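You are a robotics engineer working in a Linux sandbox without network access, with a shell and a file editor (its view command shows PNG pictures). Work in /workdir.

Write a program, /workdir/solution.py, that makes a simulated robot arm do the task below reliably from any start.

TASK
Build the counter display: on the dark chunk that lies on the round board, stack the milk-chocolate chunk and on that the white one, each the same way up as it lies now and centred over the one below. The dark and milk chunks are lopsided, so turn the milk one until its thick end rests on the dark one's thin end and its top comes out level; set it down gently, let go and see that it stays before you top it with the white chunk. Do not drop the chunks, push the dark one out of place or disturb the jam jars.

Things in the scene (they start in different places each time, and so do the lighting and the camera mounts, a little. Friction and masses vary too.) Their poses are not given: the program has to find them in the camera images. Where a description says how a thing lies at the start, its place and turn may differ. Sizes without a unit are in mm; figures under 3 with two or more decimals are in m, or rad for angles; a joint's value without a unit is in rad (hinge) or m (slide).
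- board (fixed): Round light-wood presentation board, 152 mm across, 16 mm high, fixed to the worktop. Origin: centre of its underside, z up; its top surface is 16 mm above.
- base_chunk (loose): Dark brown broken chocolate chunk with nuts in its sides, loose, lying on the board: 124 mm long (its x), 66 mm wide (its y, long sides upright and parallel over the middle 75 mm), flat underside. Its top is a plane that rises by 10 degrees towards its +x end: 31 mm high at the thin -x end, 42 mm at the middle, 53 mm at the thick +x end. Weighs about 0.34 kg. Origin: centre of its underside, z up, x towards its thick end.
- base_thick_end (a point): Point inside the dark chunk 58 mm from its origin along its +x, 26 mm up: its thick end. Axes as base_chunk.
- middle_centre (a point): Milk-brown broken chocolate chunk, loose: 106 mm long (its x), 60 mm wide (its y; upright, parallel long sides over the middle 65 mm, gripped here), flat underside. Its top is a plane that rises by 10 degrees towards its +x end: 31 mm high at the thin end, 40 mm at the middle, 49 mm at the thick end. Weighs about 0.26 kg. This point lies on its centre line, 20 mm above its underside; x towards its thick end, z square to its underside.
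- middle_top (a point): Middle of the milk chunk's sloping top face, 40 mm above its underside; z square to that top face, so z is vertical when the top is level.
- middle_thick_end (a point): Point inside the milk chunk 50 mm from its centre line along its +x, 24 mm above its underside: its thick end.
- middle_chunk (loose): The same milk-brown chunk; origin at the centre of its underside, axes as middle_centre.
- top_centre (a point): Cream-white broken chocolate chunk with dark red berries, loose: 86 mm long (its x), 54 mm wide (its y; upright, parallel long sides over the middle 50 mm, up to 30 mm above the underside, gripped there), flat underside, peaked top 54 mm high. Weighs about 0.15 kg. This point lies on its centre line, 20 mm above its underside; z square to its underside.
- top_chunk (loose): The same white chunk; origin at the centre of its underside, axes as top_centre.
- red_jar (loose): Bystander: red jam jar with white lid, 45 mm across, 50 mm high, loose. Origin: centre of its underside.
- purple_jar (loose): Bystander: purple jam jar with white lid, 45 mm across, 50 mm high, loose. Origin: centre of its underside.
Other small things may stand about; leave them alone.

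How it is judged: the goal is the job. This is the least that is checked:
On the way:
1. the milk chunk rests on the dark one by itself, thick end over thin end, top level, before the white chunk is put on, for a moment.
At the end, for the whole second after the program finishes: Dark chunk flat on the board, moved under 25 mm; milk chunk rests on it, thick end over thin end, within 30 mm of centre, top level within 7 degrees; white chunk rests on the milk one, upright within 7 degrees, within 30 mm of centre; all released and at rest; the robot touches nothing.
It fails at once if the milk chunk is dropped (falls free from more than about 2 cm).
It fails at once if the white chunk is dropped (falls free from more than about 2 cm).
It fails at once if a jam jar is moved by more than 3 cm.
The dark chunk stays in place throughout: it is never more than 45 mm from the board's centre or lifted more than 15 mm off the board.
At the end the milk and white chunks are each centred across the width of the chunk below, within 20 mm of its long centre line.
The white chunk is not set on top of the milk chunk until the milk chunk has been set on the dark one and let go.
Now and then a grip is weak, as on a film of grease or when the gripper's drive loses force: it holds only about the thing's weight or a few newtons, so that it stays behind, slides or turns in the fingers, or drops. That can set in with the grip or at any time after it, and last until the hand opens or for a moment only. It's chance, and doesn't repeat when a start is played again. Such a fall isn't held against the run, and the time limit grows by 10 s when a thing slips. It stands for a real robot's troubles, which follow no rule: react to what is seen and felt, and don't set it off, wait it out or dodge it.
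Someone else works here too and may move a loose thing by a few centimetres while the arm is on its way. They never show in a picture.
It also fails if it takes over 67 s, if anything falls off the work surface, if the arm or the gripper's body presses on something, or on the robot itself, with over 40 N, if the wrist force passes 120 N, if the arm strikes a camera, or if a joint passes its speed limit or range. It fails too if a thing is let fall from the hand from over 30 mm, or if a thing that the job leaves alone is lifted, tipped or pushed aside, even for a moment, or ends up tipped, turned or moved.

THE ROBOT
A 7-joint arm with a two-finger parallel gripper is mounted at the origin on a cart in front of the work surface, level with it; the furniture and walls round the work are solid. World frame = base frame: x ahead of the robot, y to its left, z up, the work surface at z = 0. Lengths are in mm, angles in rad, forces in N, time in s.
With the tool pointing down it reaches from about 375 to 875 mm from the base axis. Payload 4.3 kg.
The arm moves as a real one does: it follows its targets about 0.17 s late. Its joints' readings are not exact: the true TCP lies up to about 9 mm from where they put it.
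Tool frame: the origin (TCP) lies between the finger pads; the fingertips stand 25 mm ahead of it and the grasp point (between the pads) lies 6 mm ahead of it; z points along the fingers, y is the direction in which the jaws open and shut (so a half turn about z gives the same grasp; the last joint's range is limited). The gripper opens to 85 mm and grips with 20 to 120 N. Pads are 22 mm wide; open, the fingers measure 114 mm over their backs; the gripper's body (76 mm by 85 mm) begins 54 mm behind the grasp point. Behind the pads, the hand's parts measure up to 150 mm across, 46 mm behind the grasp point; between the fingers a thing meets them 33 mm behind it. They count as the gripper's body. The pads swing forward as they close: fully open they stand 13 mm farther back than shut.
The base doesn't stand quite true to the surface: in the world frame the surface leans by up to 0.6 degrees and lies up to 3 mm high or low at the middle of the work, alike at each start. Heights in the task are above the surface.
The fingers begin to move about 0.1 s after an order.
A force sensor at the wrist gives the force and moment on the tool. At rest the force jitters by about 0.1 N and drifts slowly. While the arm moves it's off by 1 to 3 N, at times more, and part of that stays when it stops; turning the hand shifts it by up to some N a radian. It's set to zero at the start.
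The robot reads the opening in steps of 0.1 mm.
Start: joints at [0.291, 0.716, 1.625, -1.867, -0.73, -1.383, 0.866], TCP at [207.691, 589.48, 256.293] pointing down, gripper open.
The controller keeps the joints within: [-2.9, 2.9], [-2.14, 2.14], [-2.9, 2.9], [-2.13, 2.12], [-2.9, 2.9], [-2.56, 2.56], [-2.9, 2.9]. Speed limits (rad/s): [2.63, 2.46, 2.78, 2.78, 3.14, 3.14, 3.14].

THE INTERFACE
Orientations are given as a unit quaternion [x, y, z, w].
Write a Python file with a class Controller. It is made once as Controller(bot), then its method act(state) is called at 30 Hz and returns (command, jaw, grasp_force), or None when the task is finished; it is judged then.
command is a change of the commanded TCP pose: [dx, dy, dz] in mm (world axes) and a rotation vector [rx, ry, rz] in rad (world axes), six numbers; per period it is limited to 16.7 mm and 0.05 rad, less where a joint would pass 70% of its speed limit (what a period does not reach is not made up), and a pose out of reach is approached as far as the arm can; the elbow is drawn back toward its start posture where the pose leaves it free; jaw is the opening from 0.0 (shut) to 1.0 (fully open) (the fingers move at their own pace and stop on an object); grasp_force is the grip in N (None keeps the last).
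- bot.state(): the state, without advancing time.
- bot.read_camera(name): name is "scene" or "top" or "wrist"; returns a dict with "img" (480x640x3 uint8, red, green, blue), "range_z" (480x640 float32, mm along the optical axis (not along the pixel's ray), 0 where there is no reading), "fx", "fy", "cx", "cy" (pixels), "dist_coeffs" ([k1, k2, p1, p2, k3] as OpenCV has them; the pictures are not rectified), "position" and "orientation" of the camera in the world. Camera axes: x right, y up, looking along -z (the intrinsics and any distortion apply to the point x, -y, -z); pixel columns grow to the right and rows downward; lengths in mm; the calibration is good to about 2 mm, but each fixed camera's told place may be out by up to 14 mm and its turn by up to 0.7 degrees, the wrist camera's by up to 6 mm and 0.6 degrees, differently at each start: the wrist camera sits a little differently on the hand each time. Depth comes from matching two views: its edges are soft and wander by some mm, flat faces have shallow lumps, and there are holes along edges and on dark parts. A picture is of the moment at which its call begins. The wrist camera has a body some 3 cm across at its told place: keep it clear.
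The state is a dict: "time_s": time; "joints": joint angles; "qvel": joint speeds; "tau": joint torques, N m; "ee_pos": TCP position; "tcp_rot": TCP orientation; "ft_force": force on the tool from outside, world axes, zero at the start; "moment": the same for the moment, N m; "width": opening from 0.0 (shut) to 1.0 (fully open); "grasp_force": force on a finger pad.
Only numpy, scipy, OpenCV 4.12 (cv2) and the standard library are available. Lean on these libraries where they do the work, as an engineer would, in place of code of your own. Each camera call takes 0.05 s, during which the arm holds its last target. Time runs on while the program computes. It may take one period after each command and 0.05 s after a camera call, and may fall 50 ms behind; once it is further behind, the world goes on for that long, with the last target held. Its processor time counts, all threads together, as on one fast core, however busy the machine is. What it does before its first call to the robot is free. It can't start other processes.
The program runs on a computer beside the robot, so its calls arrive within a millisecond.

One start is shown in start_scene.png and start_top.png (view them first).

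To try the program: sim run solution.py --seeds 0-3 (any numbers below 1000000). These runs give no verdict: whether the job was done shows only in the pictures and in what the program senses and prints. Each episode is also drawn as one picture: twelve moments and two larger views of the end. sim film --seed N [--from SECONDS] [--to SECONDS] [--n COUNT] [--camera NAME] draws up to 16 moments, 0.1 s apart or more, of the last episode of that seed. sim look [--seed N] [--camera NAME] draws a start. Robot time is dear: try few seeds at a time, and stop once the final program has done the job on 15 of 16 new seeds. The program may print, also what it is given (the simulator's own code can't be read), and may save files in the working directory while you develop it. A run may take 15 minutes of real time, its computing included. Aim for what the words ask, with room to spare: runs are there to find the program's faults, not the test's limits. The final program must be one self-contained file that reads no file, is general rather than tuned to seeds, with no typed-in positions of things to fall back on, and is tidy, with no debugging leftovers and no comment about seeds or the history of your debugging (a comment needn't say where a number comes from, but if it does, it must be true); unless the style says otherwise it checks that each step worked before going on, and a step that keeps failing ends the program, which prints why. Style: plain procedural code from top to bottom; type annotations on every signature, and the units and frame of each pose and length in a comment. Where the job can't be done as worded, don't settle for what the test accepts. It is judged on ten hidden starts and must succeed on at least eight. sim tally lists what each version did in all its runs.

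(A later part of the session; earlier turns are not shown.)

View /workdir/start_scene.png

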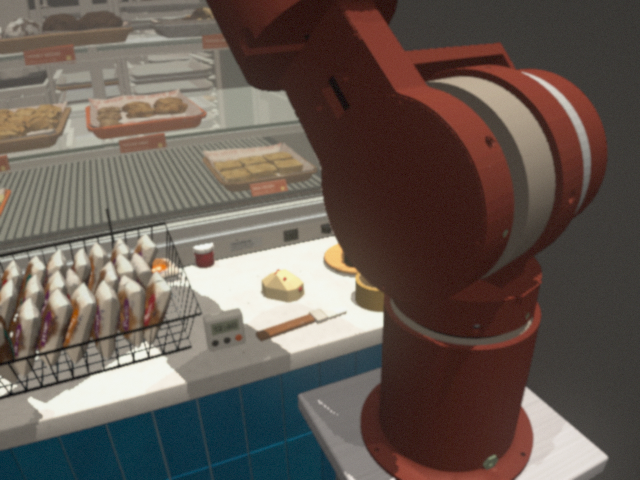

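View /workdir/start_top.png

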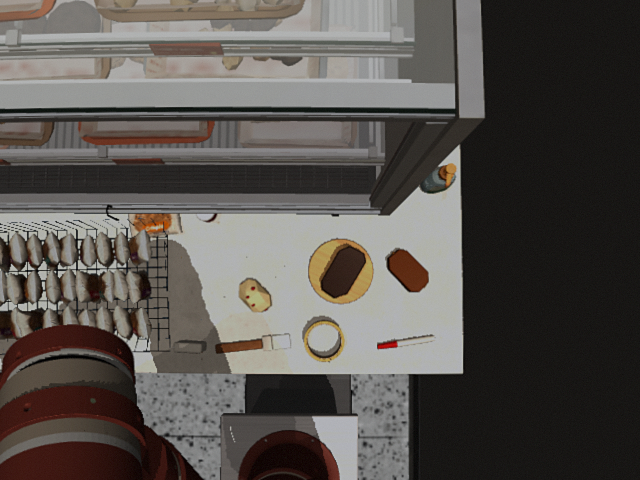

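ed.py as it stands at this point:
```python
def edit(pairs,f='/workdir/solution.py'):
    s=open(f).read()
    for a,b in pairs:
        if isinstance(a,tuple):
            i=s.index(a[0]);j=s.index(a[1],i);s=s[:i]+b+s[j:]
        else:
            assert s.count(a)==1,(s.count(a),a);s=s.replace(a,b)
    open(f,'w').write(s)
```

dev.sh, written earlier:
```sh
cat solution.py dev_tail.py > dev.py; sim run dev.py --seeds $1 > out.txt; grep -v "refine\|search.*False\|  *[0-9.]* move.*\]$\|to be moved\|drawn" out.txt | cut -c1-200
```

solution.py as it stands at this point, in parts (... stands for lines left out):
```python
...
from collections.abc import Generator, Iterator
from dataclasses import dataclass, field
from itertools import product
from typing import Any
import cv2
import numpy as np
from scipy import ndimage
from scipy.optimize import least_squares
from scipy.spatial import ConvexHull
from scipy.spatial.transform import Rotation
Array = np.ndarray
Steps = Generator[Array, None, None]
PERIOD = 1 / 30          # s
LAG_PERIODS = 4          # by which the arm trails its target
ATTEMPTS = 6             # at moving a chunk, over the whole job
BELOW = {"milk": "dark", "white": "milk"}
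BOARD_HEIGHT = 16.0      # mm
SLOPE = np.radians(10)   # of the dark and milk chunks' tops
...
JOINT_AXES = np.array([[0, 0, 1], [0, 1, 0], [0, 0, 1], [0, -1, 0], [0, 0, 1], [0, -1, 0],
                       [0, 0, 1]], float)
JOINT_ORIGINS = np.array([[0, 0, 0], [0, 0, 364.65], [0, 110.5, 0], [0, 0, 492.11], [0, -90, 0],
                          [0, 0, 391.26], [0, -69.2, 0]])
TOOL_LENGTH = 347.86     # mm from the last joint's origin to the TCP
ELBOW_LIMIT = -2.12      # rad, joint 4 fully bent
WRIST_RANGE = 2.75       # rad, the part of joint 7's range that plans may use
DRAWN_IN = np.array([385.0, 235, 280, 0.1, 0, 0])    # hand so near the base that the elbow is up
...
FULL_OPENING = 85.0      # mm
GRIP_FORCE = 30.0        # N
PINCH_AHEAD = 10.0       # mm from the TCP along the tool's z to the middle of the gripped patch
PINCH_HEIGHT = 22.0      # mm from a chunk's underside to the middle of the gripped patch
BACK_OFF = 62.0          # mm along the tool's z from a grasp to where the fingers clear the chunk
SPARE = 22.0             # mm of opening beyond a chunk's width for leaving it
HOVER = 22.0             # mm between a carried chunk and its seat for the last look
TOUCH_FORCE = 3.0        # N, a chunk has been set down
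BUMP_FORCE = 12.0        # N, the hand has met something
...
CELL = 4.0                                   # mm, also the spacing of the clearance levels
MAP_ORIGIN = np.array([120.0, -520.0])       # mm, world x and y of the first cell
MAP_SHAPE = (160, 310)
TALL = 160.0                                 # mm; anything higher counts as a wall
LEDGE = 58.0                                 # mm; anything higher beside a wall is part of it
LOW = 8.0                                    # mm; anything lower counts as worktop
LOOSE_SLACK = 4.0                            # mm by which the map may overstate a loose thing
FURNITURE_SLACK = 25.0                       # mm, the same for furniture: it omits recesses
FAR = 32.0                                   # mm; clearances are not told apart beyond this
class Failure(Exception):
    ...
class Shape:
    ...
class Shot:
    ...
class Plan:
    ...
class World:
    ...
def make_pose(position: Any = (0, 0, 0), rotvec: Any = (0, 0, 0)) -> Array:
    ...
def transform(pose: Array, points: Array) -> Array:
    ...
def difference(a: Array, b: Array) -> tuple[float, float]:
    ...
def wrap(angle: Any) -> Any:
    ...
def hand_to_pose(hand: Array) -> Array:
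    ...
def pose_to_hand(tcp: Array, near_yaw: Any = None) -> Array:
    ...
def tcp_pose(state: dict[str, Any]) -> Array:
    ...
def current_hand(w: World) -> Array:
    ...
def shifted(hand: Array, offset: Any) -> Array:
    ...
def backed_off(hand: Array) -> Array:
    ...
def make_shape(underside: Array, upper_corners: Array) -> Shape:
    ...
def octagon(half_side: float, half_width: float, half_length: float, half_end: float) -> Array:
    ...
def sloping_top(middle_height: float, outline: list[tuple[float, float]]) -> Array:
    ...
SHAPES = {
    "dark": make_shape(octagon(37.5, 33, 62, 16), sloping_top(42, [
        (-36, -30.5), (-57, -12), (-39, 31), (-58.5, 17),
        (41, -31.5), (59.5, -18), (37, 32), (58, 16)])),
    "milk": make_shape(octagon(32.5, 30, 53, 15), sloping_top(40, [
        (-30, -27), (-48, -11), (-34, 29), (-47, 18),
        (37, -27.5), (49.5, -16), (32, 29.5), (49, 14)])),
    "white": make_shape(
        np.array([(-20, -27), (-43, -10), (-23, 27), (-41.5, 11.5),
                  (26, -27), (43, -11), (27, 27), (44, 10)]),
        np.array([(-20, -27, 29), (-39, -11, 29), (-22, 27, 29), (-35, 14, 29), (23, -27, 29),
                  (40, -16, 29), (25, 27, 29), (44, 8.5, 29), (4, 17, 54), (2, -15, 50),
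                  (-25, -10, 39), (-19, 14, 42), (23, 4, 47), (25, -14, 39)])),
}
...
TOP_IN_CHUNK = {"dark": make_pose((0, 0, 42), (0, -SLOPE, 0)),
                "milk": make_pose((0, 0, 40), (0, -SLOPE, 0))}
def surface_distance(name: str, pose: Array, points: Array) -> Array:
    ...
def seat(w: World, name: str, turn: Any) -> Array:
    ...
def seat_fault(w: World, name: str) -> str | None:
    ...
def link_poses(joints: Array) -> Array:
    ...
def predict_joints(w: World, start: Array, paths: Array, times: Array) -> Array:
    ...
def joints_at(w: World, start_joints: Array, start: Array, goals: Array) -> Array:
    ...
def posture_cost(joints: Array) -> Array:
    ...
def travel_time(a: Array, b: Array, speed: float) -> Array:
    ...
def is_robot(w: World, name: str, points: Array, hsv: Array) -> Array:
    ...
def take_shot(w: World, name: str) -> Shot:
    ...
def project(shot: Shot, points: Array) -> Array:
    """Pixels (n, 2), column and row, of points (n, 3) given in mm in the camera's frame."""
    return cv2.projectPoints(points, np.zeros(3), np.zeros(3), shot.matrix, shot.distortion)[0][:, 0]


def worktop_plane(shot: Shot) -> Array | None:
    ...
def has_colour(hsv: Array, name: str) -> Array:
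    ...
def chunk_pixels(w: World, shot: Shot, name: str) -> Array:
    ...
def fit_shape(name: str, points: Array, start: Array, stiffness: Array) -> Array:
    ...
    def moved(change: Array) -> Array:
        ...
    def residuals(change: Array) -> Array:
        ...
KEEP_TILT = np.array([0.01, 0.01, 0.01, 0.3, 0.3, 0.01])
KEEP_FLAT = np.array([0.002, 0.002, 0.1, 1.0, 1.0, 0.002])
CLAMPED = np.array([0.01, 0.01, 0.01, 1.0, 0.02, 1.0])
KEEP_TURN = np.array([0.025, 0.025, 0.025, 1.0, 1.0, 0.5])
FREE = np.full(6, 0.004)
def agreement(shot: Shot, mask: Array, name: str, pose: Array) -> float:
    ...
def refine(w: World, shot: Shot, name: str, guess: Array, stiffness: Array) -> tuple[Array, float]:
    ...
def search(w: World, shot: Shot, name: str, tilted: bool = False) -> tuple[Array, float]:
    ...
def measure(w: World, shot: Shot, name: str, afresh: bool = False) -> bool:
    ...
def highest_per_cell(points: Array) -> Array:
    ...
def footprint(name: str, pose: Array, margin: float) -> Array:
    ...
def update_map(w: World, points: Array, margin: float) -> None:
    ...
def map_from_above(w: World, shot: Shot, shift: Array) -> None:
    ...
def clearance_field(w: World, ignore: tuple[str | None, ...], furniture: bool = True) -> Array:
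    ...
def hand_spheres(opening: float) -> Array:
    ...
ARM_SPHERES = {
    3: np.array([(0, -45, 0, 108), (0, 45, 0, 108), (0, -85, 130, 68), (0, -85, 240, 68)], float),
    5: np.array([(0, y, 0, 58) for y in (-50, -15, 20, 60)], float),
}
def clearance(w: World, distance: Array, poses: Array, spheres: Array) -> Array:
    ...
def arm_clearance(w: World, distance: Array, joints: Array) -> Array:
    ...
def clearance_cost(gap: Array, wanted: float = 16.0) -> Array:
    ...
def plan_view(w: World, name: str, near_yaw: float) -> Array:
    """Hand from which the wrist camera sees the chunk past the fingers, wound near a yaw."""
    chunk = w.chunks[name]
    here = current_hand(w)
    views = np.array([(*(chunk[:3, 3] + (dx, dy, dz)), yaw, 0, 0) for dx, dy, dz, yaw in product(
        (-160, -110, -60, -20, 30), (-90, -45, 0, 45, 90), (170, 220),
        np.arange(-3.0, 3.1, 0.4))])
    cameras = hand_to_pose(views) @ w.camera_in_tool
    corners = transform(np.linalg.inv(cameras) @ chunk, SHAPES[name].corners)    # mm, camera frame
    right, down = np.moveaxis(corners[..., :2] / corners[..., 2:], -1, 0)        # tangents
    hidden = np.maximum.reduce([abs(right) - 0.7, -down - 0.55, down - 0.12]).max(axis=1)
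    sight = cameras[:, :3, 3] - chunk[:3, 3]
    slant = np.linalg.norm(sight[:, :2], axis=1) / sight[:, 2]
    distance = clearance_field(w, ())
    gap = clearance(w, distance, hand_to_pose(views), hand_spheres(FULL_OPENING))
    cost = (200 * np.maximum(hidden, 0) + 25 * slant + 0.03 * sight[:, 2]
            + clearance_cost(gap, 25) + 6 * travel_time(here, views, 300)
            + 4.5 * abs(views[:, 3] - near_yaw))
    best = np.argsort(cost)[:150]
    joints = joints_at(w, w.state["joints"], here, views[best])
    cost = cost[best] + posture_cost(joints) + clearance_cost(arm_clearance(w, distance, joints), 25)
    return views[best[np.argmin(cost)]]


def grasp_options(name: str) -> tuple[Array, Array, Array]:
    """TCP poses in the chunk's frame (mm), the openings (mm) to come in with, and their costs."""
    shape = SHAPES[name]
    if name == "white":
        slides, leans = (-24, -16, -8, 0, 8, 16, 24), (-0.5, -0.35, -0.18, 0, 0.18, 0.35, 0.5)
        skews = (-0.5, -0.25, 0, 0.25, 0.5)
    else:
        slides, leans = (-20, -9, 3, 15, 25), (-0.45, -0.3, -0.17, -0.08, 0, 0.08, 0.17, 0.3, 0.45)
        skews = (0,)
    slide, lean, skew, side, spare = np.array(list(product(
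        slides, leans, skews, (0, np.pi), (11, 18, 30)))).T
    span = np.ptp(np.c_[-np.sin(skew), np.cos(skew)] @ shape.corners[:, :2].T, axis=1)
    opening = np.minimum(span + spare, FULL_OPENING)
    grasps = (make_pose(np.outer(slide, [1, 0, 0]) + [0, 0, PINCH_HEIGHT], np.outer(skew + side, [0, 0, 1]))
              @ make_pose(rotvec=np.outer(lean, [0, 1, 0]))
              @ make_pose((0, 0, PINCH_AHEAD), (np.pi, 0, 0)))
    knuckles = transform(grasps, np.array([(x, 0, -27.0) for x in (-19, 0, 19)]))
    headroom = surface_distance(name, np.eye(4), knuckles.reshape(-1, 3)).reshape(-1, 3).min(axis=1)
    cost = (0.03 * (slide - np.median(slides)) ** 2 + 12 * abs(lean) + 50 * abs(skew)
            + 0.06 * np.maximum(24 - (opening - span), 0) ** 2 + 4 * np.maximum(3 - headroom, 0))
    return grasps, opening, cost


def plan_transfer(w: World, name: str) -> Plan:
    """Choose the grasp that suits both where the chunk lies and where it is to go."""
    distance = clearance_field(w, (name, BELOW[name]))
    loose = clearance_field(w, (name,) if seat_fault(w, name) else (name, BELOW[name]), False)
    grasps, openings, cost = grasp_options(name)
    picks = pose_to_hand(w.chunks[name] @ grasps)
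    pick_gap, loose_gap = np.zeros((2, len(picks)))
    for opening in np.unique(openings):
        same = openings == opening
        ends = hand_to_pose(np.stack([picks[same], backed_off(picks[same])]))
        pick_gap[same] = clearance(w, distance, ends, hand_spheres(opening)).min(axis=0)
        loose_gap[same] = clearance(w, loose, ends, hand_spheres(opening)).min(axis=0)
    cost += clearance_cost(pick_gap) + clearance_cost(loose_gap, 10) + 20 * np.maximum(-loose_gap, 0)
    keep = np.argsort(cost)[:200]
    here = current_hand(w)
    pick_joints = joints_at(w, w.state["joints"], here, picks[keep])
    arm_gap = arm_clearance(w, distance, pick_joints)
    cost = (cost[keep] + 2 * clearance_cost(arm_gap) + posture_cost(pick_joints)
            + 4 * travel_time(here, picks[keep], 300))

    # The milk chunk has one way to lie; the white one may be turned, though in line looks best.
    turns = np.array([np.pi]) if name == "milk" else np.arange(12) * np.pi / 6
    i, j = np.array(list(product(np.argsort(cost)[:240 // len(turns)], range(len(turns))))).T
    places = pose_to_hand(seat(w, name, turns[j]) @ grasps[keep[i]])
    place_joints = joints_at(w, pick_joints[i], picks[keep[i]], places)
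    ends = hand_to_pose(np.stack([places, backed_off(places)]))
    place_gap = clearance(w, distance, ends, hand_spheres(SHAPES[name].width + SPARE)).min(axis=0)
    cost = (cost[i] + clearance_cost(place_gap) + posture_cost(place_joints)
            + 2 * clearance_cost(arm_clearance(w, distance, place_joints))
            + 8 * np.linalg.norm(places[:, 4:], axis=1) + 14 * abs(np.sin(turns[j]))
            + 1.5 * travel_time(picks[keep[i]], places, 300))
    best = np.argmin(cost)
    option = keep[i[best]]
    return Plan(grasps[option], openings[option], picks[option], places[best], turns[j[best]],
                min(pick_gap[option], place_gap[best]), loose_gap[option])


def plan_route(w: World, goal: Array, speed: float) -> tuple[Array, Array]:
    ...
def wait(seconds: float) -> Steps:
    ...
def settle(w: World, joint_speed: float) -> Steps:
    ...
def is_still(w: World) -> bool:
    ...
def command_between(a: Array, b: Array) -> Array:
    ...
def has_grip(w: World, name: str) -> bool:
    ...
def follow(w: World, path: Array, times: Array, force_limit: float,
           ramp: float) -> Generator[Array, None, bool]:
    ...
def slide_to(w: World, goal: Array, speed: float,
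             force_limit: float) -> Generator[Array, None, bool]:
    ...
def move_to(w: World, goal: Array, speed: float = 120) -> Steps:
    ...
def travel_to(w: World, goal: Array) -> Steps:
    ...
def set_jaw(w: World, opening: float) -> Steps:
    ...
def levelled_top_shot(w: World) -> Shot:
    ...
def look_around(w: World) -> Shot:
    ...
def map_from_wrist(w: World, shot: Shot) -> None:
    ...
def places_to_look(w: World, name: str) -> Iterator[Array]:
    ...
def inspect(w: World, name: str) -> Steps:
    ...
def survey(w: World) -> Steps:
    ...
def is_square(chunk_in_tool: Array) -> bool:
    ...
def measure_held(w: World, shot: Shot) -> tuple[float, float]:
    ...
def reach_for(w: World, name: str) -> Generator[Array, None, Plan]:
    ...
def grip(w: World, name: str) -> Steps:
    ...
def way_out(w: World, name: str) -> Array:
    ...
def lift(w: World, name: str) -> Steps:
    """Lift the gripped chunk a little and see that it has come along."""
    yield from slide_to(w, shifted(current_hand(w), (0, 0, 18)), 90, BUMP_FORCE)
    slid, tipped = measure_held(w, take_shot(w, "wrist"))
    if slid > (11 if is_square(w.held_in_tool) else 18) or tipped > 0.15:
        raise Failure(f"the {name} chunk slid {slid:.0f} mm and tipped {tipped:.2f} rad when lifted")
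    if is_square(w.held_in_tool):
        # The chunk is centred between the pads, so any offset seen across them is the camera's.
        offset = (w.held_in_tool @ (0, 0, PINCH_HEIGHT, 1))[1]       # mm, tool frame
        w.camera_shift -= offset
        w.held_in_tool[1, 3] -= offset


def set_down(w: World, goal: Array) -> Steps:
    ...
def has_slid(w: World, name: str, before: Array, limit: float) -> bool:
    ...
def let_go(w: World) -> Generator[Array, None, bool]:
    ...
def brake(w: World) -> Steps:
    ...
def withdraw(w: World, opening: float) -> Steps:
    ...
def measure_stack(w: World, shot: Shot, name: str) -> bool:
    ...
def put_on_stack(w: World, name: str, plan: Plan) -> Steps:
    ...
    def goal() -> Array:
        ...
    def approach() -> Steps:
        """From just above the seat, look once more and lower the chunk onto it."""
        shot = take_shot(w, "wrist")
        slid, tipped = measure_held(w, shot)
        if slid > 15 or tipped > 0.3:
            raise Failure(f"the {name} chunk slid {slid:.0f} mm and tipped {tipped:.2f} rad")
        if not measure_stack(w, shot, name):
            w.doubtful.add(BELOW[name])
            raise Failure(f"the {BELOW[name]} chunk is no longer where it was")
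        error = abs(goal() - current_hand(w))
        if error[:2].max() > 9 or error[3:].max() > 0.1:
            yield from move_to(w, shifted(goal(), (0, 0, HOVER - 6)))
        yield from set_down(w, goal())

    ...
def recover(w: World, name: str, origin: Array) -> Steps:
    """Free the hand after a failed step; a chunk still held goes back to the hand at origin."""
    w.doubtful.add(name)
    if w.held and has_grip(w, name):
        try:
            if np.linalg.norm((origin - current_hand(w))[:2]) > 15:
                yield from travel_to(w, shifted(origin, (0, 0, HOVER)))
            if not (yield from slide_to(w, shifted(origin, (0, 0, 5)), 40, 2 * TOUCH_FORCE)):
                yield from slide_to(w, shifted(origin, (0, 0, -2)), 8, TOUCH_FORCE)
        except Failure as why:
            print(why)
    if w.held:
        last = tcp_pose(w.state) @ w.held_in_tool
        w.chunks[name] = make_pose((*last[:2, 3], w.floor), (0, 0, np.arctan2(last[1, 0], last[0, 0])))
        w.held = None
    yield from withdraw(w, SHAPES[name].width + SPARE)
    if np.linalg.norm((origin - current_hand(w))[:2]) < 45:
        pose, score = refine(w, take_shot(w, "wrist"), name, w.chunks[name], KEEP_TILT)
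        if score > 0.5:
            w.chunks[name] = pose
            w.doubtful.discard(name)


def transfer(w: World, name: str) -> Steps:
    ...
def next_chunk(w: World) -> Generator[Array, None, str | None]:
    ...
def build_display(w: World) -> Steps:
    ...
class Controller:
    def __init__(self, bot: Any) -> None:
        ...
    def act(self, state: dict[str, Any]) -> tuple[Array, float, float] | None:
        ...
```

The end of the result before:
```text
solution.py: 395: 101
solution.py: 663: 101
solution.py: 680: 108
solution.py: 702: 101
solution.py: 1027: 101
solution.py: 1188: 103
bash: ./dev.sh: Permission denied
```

```bash
cd /workdir && cat > e.py <<'EOF'
from ed import edit
edit([
('''    return cv2.projectPoints(points, np.zeros(3), np.zeros(3), shot.matrix, shot.distortion)[0][:, 0]
''','''    pixels, _ = cv2.projectPoints(points, np.zeros(3), np.zeros(3), shot.matrix, shot.distortion)
    return pixels[:, 0]
'''),
('''    cost = cost[best] + posture_cost(joints) + clearance_cost(arm_clearance(w, distance, joints), 25)
''','''    arm_gap = arm_clearance(w, distance, joints)
    cost = cost[best] + posture_cost(joints) + clearance_cost(arm_gap, 25)
'''),
('''    grasps = (make_pose(np.outer(slide, [1, 0, 0]) + [0, 0, PINCH_HEIGHT], np.outer(skew + side, [0, 0, 1]))
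''','''    pinch = np.outer(slide, [1, 0, 0]) + [0, 0, PINCH_HEIGHT]        # mm, chunk frame
    grasps = (make_pose(pinch, np.outer(skew + side, [0, 0, 1]))
'''),
('''    cost += clearance_cost(pick_gap) + clearance_cost(loose_gap, 10) + 20 * np.maximum(-loose_gap, 0)
''','''    cost += (clearance_cost(pick_gap) + clearance_cost(loose_gap, 10)
             + 20 * np.maximum(-loose_gap, 0))
'''),
('''chunk slid {slid:.0f} mm and tipped {tipped:.2f} rad when lifted")''','''chunk slid {slid:.0f} mm and tipped {tipped:.2f} rad")'''),
('''        w.chunks[name] = make_pose((*last[:2, 3], w.floor), (0, 0, np.arctan2(last[1, 0], last[0, 0])))
''','''        yaw = np.arctan2(last[1, 0], last[0, 0])
        w.chunks[name] = make_pose((*last[:2, 3], w.floor), (0, 0, yaw))
'''),
])
EOF
python3 e.py; sed -i 's/grep -v "refine/grep -v "search\\|refine/' dev.sh; sh dev.sh 21,100-103; sim tally | tail -2
```

```text
seed 21: stopped at 67.00 s: out of time (67.0 s, 2.78 s of it while the program computed)
  peaks (forces smoothed over 0.04 s; joint_speed as a share of its limit): {'wrist_N': 26.57, 'joint_speed': 0.56}
  printed:
      2.4 PLAN milk [ 540.45 -277.7    31.12    2.27   -0.13   -0.11] [489.4   53.71  85.68  -0.81  -0.    -0.  ] open 85 gap 28.0 28.0 g [ 1.3  0.  31.9] yaw 180.0 tilt 9.7 turn 3.14
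      4.3 PLAN milk [ 535.59 -297.26   31.38    2.27   -0.13   -0.11] [484.49  34.35  89.23  -0.83  -0.    -0.  ] open 85 gap 27.7 28.9 g [ 1.3  0.  31.9] yaw 180.0 tilt 9.7 turn 3.14
      6.8 PLAN milk [ 527.33 -287.5    27.42    2.27   -0.13   -0.11] [484.49  34.35  89.23  -0.83  -0.    -0.  ] open 85 gap 27.0 31.3 g [ 1.3  0.  31.9] yaw 180.0 tilt 9.7 turn 3.14
     11.1   held [ 6.8  1.4 31.3] yaw -180.0 tilt 9.8 [1.46 0.  ] w 59.3 F [ 0.11 -0.07 -2.28] 33
     14.3   held [ 6.7 -0.4 31.3] yaw -180.0 tilt 9.8 [0.41 0.  ] w 59.3 F [-0.51 -0.77 -2.62] 33
     23.4   seat milk [-1.2  0.5 -0.9] yaw 179.3 tilt 0.7
     23.4 PLAN white [608.9  125.37  32.41   3.18   0.01  -0.18] [463.02  47.41 128.42   2.3   -0.14  -0.11] open 84 gap -0.5 13.5 g [25.8  0.  31.8] yaw 0.0 tilt 10.3 turn 0.0
     25.7 PLAN white [604.13 116.93  32.44   3.46   0.06  -0.17] [463.8   47.82 128.41   1.8   -0.18  -0.03] open 85 gap -24.2 5.3 g [25.6 -0.9 31.8] yaw -28.6 tilt 10.3 turn 0.0
    the map leaves the hand 24 mm too little room; feeling the way
     32.7   held [-18.1   8.7  35.4] yaw -24.7 tilt 11.8 [3.63 0.06] w 54.2 F [-0.51 -0.16 -0.8 ] 31
     35.5   held [-18.3   8.4  35.4] yaw -25.1 tilt 10.8 [0.19 0.02] w 54.2 F [-0.39 -0.54 -1.72] 31
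     46.2   seat milk [-2.8 -2.5  0. ] yaw 179.8 tilt 0.7
    the white chunk has to be set again: it leans by 7 degrees
     46.2 PLAN white [476.61  40.03 127.87   2.31   0.1   -0.08] [476.6   38.75 128.39   2.3   -0.     0.01] open 84 gap 19.7 11.4 g [ 0.  0. 32.] yaw 0.0 tilt 0.0 turn 0.0
    the white chunk lies 1 mm from where it was seen
     47.7 PLAN white [475.94  38.79 128.64   2.49   0.16  -0.1 ] [476.6   38.75 128.39   2.3   -0.     0.01] open 84 gap 19.7 8.9 g [ 0.  0. 32.] yaw 0.0 tilt 0.0 turn 0.0
     51.3   held [ 1.6  3.2 33.4] yaw -0.0 tilt 0.6 [3.65 0.01] w 58.4 F [-0.12  0.21 -0.57] 29
     52.4   held [ 2.2  0.2 33.7] yaw -0.0 tilt 0.9 [0.65 0.01] w 58.4 F [-0.02  0.16 -1.14] 29
     60.2   seat milk [-6.6 -8.4 -0.1] yaw 179.8 tilt 0.7
    the white chunk has to be set again: it leans by 10 degrees
     60.2 PLAN white [471.8   33.38 128.09   2.39   0.15  -0.1 ] [469.55  37.53 128.01   2.3   -0.     0.01] open 84 gap 16.8 10.5 g [ 0.  0. 32.] yaw 0.0 tilt 0.0 turn 0.0
     63.8   held [-0.2 -0.5 32.7] yaw -0.0 tilt 0.0 [1.52 0.  ] w 59.0 F [-0.02  0.14 -0.52] 29
     64.8   held [ 0.1  0.2 32.9] yaw -0.0 tilt 0.7 [0.7  0.01] w 59.0 F [-0.16  0.13 -1.81] 29
seed 100: ran (38.65 s, 1.65 s of it while the program computed)
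  peaks (forces smoothed over 0.04 s; joint_speed as a share of its limit): {'wrist_N': 25.33, 'joint_speed': 0.56}
  printed:
      2.3 PLAN milk [ 483.78 -307.92   31.01    1.37    0.     -0.  ] [ 497.05 -110.61   86.15   -0.05   -0.01   -0.18] open 85 gap 13.2 13.2 g [15.  0. 32.] yaw 180.0 tilt 0.0 turn 3.14
      4.6 PLAN milk [ 489.42 -281.71   27.87    1.37    0.     -0.  ] [512.08 -97.61  86.08   0.06   0.01  -0.18] open 85 gap 32.0 32.0 g [ 3.  0. 32.] yaw 180.0 tilt 0.0 turn 3.14
      6.1 PLAN milk [ 487.81 -285.31   26.64    1.3    -0.      0.  ] [512.08 -97.61  86.08   0.06   0.01  -0.18] open 85 gap 32.0 32.0 g [ 3.  0. 32.] yaw 180.0 tilt 0.0 turn 3.14
     10.4   held [ 3.4 -0.3 31.7] yaw 180.0 tilt 0.2 [1.46 0.  ] w 59.3 F [ 0.17 -0.03 -1.99] 33
     12.3   held [ 3.5  0.5 31.8] yaw 180.0 tilt 0.2 [0.52 0.  ] w 59.3 F [-1.37  0.52 -3.19] 33
     19.9   seat milk [ 2.5  0.  -0.6] yaw 178.0 tilt 0.6
     19.9 PLAN white [394.77 168.78  28.09   0.11   0.    -0.  ] [ 513.3  -100.25  126.1     0.03   -0.      0.01] open 84 gap 18.9 32.0 g [ 0.  0. 32.] yaw 0.0 tilt 0.0 turn 3.14
     21.8 PLAN white [399.23 166.54  32.25   0.39   0.     0.  ] [ 513.3  -100.25  126.1     0.03   -0.      0.01] open 84 gap 18.9 19.1 g [ 0.  0. 32.] yaw 0.0 tilt 0.0 turn 3.14
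     25.4   held [ 0.7  1.5 30.5] yaw 0.0 tilt 0.4 [1.49 0.  ] w 53.1 F [-0.81  0.38 -0.9 ] 32
     27.8   held [ 0.8  0.  30.6] yaw 0.0 tilt 0.3 [0.1 0. ] w 53.1 F [-1.03  0.61 -0.89] 32
     37.3   seat milk [ 2.6  0.4 -0.8] yaw 178.0 tilt 0.6
     37.3   seat white [-1.   1.2 -0.3] yaw 179.3 tilt 0.5
    the display stands
     37.3 END d/r217557.pkl shift -1.1
seed 101: stopped at 77.00 s: out of time (77.0 s, 4.88 s of it while the program computed)
  peaks (forces smoothed over 0.04 s; joint_speed as a share of its limit): {'wrist_N': 73.25, 'joint_speed': 0.56}
  printed:
      2.4 PLAN milk [ 481.11 -295.4    31.7     2.32   -0.     -0.  ] [532.4  -87.6   88.79  -0.12  -0.02  -0.17] open 85 gap 17.7 17.7 g [ 3.  0. 32.] yaw 180.0 tilt 0.0 turn 3.14
      4.9 PLAN milk [ 476.16 -293.52   30.04    2.32   -0.     -0.  ] [527.09 -86.5   86.94  -0.06  -0.01  -0.18] open 85 gap 17.8 17.8 g [ 3.  0. 32.] yaw 180.0 tilt 0.0 turn 3.14
      6.5 PLAN milk [ 475.09 -295.97   27.51    2.33   -0.     -0.  ] [527.09 -86.5   86.94  -0.06  -0.01  -0.18] open 85 gap 17.3 17.3 g [ 3.  0. 32.] yaw 180.0 tilt 0.0 turn 3.14
     10.1   held [ 2.9  1.1 32. ] yaw -180.0 tilt 0.1 [1.63 0.  ] w 59.3 F [-0.76 -1.42 -2.12] 33
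     12.7   held [ 2.9 -0.  32. ] yaw -180.0 tilt 0.1 [0.05 0.  ] w 59.3 F [ 1.34 -0.28 -2.18] 33
    the dark chunk is no longer where it was
     18.6 PLAN milk [ 474.58 -293.96   27.26    2.31   -0.     -0.  ] [527.09 -86.5   86.94  -0.06  -0.01  -0.18] open 85 gap 18.7 18.7 g [ 3.  0. 32.] yaw 180.0 tilt 0.0 turn 3.14
     20.0 PLAN milk [ 474.58 -293.96   27.26    2.31   -0.     -0.  ] [525.35 -88.07  86.75  -0.07  -0.01  -0.18] open 85 gap 18.1 18.1 g [ 3.  0. 32.] yaw 180.0 tilt 0.0 turn 3.14
     23.8   held [ 3.9  0.1 32. ] yaw -180.0 tilt 0.0 [1.01 0.  ] w 59.3 F [-1.37 -1.5  -2.3 ] 33
     26.5   held [ 3.7 -0.1 32. ] yaw 180.0 tilt 0.0 [0.17 0.  ] w 59.3 F [ 1.7  -0.37 -2.41] 33
    the dark chunk is no longer where it was
     32.5 PLAN milk [ 472.2  -294.45   27.33    2.32   -0.     -0.  ] [525.35 -88.07  86.75  -0.07  -0.01  -0.18] open 85 gap 19.7 19.7 g [ 3.  0. 32.] yaw 180.0 tilt 0.0 turn 3.14
     34.0 PLAN milk [ 472.2  -294.45   27.33    2.32   -0.     -0.  ] [526.1  -87.71  86.93  -0.06  -0.01  -0.17] open 85 gap 19.7 19.7 g [ 3.  0. 32.] yaw 180.0 tilt 0.0 turn 3.14
     37.8   held [ 3.7 -0.2 32. ] yaw -180.0 tilt 0.1 [1.01 0.  ] w 59.4 F [-0.98 -1.43 -2.62] 33
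     40.5   held [ 3.8 -0.2 32. ] yaw -180.0 tilt 0.1 [0.2 0. ] w 59.4 F [ 1.55 -0.53 -2.79] 33
    the dark chunk is no longer where it was
     46.5 PLAN milk [ 470.2  -294.91   27.32    2.33   -0.     -0.  ] [526.1  -87.71  86.93  -0.06  -0.01  -0.17] open 85 gap 21.2 21.2 g [ 3.  0. 32.] yaw 180.0 tilt 0.0 turn 3.14
     48.0 PLAN milk [ 470.2  -294.91   27.32    2.33   -0.     -0.  ] [525.8  -88.04  86.8   -0.06  -0.01  -0.18] open 85 gap 21.2 21.2 g [ 3.  0. 32.] yaw 180.0 tilt 0.0 turn 3.14
     51.8   held [ 3.6  0.1 32.1] yaw -180.0 tilt 0.1 [1.6 0. ] w 59.3 F [-1.07 -1.4  -2.26] 33
     54.5   held [ 3.   0.1 34.5] yaw -180.0 tilt 0.0 [2.52 0.  ] w 59.1 F [ 1.23 -0.28 -2.4 ] 36
    the dark chunk is no longer where it was
     59.8 PLAN milk [ 469.17 -293.12   27.43    2.35   -0.     -0.  ] [525.8  -88.04  86.8   -0.06  -0.01  -0.18] open 85 gap 21.7 21.7 g [ 3.  0. 32.] yaw 180.0 tilt 0.0 turn 3.14
     61.6 PLAN milk [ 469.17 -293.12   27.43    2.35   -0.     -0.  ] [526.39 -87.93  86.92  -0.05  -0.01  -0.18] open 85 gap 21.7 21.7 g [ 3.  0. 32.] yaw 180.0 tilt 0.0 turn 3.14
     65.5   held [ 2.3  0.3 30.8] yaw 180.0 tilt 0.2 [1.01 0.  ] w 59.3 F [-0.97 -1.16 -2.07] 33
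     68.1   held [ 2.3 -0.1 30.8] yaw 180.0 tilt 0.2 [0.15 0.  ] w 59.3 F [ 1.66  0.04 -2.49] 33
    the dark chunk is no longer where it was
     74.2 PLAN milk [ 474.15 -294.92   27.41    2.35   -0.     -0.  ] [526.39 -87.93  86.92  -0.05  -0.01  -0.18] open 85 gap 16.9 16.9 g [ 3.  0. 32.] yaw 180.0 tilt 0.0 turn 3.14
     75.8 PLAN milk [ 474.15 -294.92   27.41    2.35   -0.     -0.  ] [525.34 -87.68  86.78  -0.08  -0.01  -0.17] open 85 gap 16.9 16.9 g [ 3.  0. 32.] yaw 180.0 tilt 0.0 turn 3.14
seed 102: ran (48.13 s, 2.23 s of it while the program computed)
  peaks (forces smoothed over 0.04 s; joint_speed as a share of its limit): {'wrist_N': 61.66, 'joint_speed': 0.56}; upsets: ['middle_chunk was moved 26 mm at 3.4 s']
  printed:
      2.3 PLAN milk [541.85 113.05  31.58   1.33   0.    -0.  ] [520.63 -62.18  90.71   0.01   0.    -0.18] open 85 gap 19.1 28.0 g [ 3.  0. 32.] yaw 180.0 tilt 0.0 turn 3.14
      4.4 PLAN milk [527.21  97.27  22.96   1.33   0.    -0.  ] [505.97 -77.85  80.38  -0.    -0.    -0.18] open 85 gap 17.7 24.5 g [ 3.  0. 32.] yaw 180.0 tilt 0.0 turn 3.14
      5.8 PLAN milk [508.6  111.76  24.81   1.47  -0.    -0.  ] [505.97 -77.85  80.38  -0.    -0.    -0.18] open 85 gap 32.0 32.0 g [ 3.  0. 32.] yaw 180.0 tilt 0.0 turn 3.14
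     10.0   held [ 4.6 -0.5 31. ] yaw 180.0 tilt 0.1 [1.46 0.  ] w 59.4 F [ 0.1   0.4  -1.45] 33
     12.6   held [ 4.1  0.3 31. ] yaw 180.0 tilt 0.1 [0.56 0.  ] w 59.4 F [ 0.22  0.26 -1.58] 33
     20.0   seat milk [ 1.2 -0.6 -0.6] yaw 179.4 tilt 0.6
     20.0 PLAN white [ 564.23 -247.7    21.66   -2.42    0.23   -0.26] [505.45 -93.05 121.31  -2.61   0.17  -0.29] open 85 gap 15.9 15.9 g [11.  -1.6 31.4] yaw -28.6 tilt 20.1 turn 1.05
     21.8 PLAN white [ 562.42 -259.78   20.58   -2.41    0.23   -0.26] [505.45 -93.05 121.31  -2.61   0.17  -0.29] open 85 gap 17.0 17.0 g [-11.    1.6  31.4] yaw 151.4 tilt 20.1 turn 4.19
     29.4   held [-9.2  0.3 42.7] yaw -178.8 tilt 18.6 [15.5   0.04] w 52.9 F [ 0.19 -0.09 -1.03] 35
    the white chunk slid 15 mm and tipped 0.04 rad
     31.9   seat milk [ 1.2 -0.6 -0.6] yaw 179.4 tilt 0.6
     31.9 PLAN white [ 562.98 -245.95   20.82   -2.44    0.23   -0.27] [502.51 -90.01 121.32  -2.63   0.17  -0.3 ] open 84 gap 15.1 15.1 g [-11.4   0.   31.4] yaw 180.0 tilt 20.1 turn 3.67
     33.2 PLAN white [ 561.5  -248.31   20.     -2.47    0.22   -0.28] [502.51 -90.01 121.32  -2.63   0.17  -0.3 ] open 72 gap 13.5 13.5 g [-11.4   0.   31.4] yaw 180.0 tilt 20.1 turn 3.67
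     37.8   held [-2.7  1.2 30.8] yaw -180.0 tilt 17.1 [1.85 0.05] w 53.3 F [ 0.01 -0.66 -0.63] 32
     39.5   held [-2.7  0.  30.9] yaw -180.0 tilt 17.3 [0.1 0. ] w 53.3 F [-0.01  0.04 -1.58] 32
     46.8   seat milk [-0.3 -2.2 -0.1] yaw 179.5 tilt 0.6
     46.8   seat white [ 2.3 -1.8  0.5] yaw -148.3 tilt 0.3
    the display stands
     46.8 END d/r217549.pkl shift -0.6
seed 103: stopped at 67.00 s: out of time (67.0 s, 3.12 s of it while the program computed)
  peaks (forces smoothed over 0.04 s; joint_speed as a share of its limit): {'wrist_N': 48.41, 'joint_speed': 0.56}; upsets: ['middle_chunk was moved 18 mm at 3.2 s']
  printed:
      2.3 PLAN milk [503.43 135.27  32.13  -0.76   0.    -0.  ] [ 510.25 -119.69   87.85   -2.8     0.06   -0.16] open 85 gap 21.9 21.9 g [ 3.  0. 32.] yaw 0.0 tilt 0.0 turn 3.14
      4.1 PLAN milk [493.01 110.27  27.79  -0.76   0.    -0.  ] [ 500.09 -154.88   84.7    -2.71    0.07   -0.16] open 85 gap 12.4 12.4 g [ 3.  0. 32.] yaw 0.0 tilt 0.0 turn 3.14
      5.8 PLAN milk [498.82  84.    29.44  -0.71  -0.    -0.  ] [ 500.09 -154.88   84.7    -2.71    0.07   -0.16] open 85 gap 10.6 10.6 g [ 3.  0. 32.] yaw 0.0 tilt 0.0 turn 3.14
     11.1   held [-1.   5.  30.2] yaw -0.0 tilt 0.2 [5.09 0.  ] w 59.3 F [-1.02 -0.44 -1.55] 33
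     13.7   held [-0.8  0.1 30.3] yaw 0.0 tilt 0.2 [0.26 0.  ] w 59.3 F [-1.09  0.68 -1.97] 33
     21.5   seat milk [-0.7 -1.9  0.6] yaw 179.2 tilt 0.1
     21.5 PLAN white [ 378.2  -230.53   25.23   -1.48    0.      0.  ] [ 501.26 -153.97  124.51   -2.73    0.     -0.  ] open 72 gap 12.2 12.2 g [ 0.  0. 32.] yaw 180.0 tilt 0.0 turn 3.14
     23.1 PLAN white [ 380.43 -228.29   26.93   -1.1     0.     -0.  ] [ 501.26 -153.97  124.51    0.41    0.     -0.  ] open 72 gap 13.1 13.1 g [ 0.  0. 32.] yaw 0.0 tilt 0.0 turn 3.14
     27.0   held [ 0.9 -0.8 30.5] yaw 0.0 tilt 0.3 [0.82 0.01] w 53.2 F [-1.28 -0.01 -1.01] 32
     29.2   held [ 0.9 -0.1 30.5] yaw 0.0 tilt 0.3 [0.09 0.  ] w 53.2 F [-0.46 -0.55 -1.06] 32
    the white chunk is sliding; catching it
     35.8   held [-26.1   0.1  35.7] yaw 0.0 tilt 1.8 [0.38 0.02] w 52.9 F [-4.25  0.36 29.04] 33
     42.8   seat milk [ 1.5  1.7 -0.9] yaw 179.2 tilt 0.0
    the white chunk has to be set again: it is off its seat by (26, -1, -6) mm
     42.8 PLAN white [ 479.28 -162.62  117.69    0.39    0.02    0.01] [ 503.27 -152.2   123.85    0.41    0.      0.  ] open 84 gap 18.6 15.0 g [ 0.  0. 32.] yaw 0.0 tilt 0.0 turn 3.14
     46.1   held [-0.4 -0.1 31.6] yaw 0.0 tilt 0.3 [0.29 0.01] w 53.2 F [-0.36 -0.15 -1.04] 32
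     47.1   held [-0.4 -0.  31.6] yaw 0.0 tilt 0.2 [0.06 0.  ] w 53.2 F [-0.81  0.03 -2.22] 32
    nothing is felt under the white chunk
     56.1   seat milk [ 1.3  1.2 -0.7] yaw 179.2 tilt 0.0
     56.1 PLAN white [ 453.29 -174.25   25.78    0.9     0.39   -0.31] [ 478.37 -165.65  122.58    0.91    0.4    -0.31] open 82 gap -3.8 -3.8 g [-28.2  -2.3  30.8] yaw 28.6 tilt 28.6 turn 3.14
     57.6 PLAN white [ 397.52 -135.39   45.95   -1.04    0.07   -0.06] [ 477.52 -164.81  122.58    0.66    0.31   -0.39] open 85 gap 8.7 8.7 g [-28.6  -1.2  30.8] yaw 14.3 tilt 28.6 turn 3.14
     63.4   held [ 9.3  3.  40.4] yaw 18.4 tilt 29.3 [2.89 0.02] w 61.3 F [-0.91  0.01 -1.15] 30
     66.2   held [ 8.2  1.2 40.5] yaw 29.2 tilt 29.1 [1.39 0.11] w 61.3 F [ 0.03  0.08 -2.03] 30
5 run
version 15, dev.py: 5 runs, on seeds 21,100-103; peak wrist force 73 N, highest fall 16 mm, largest shift of a thing to be left alone 0 mm
The program as it stands hasn't run.
```

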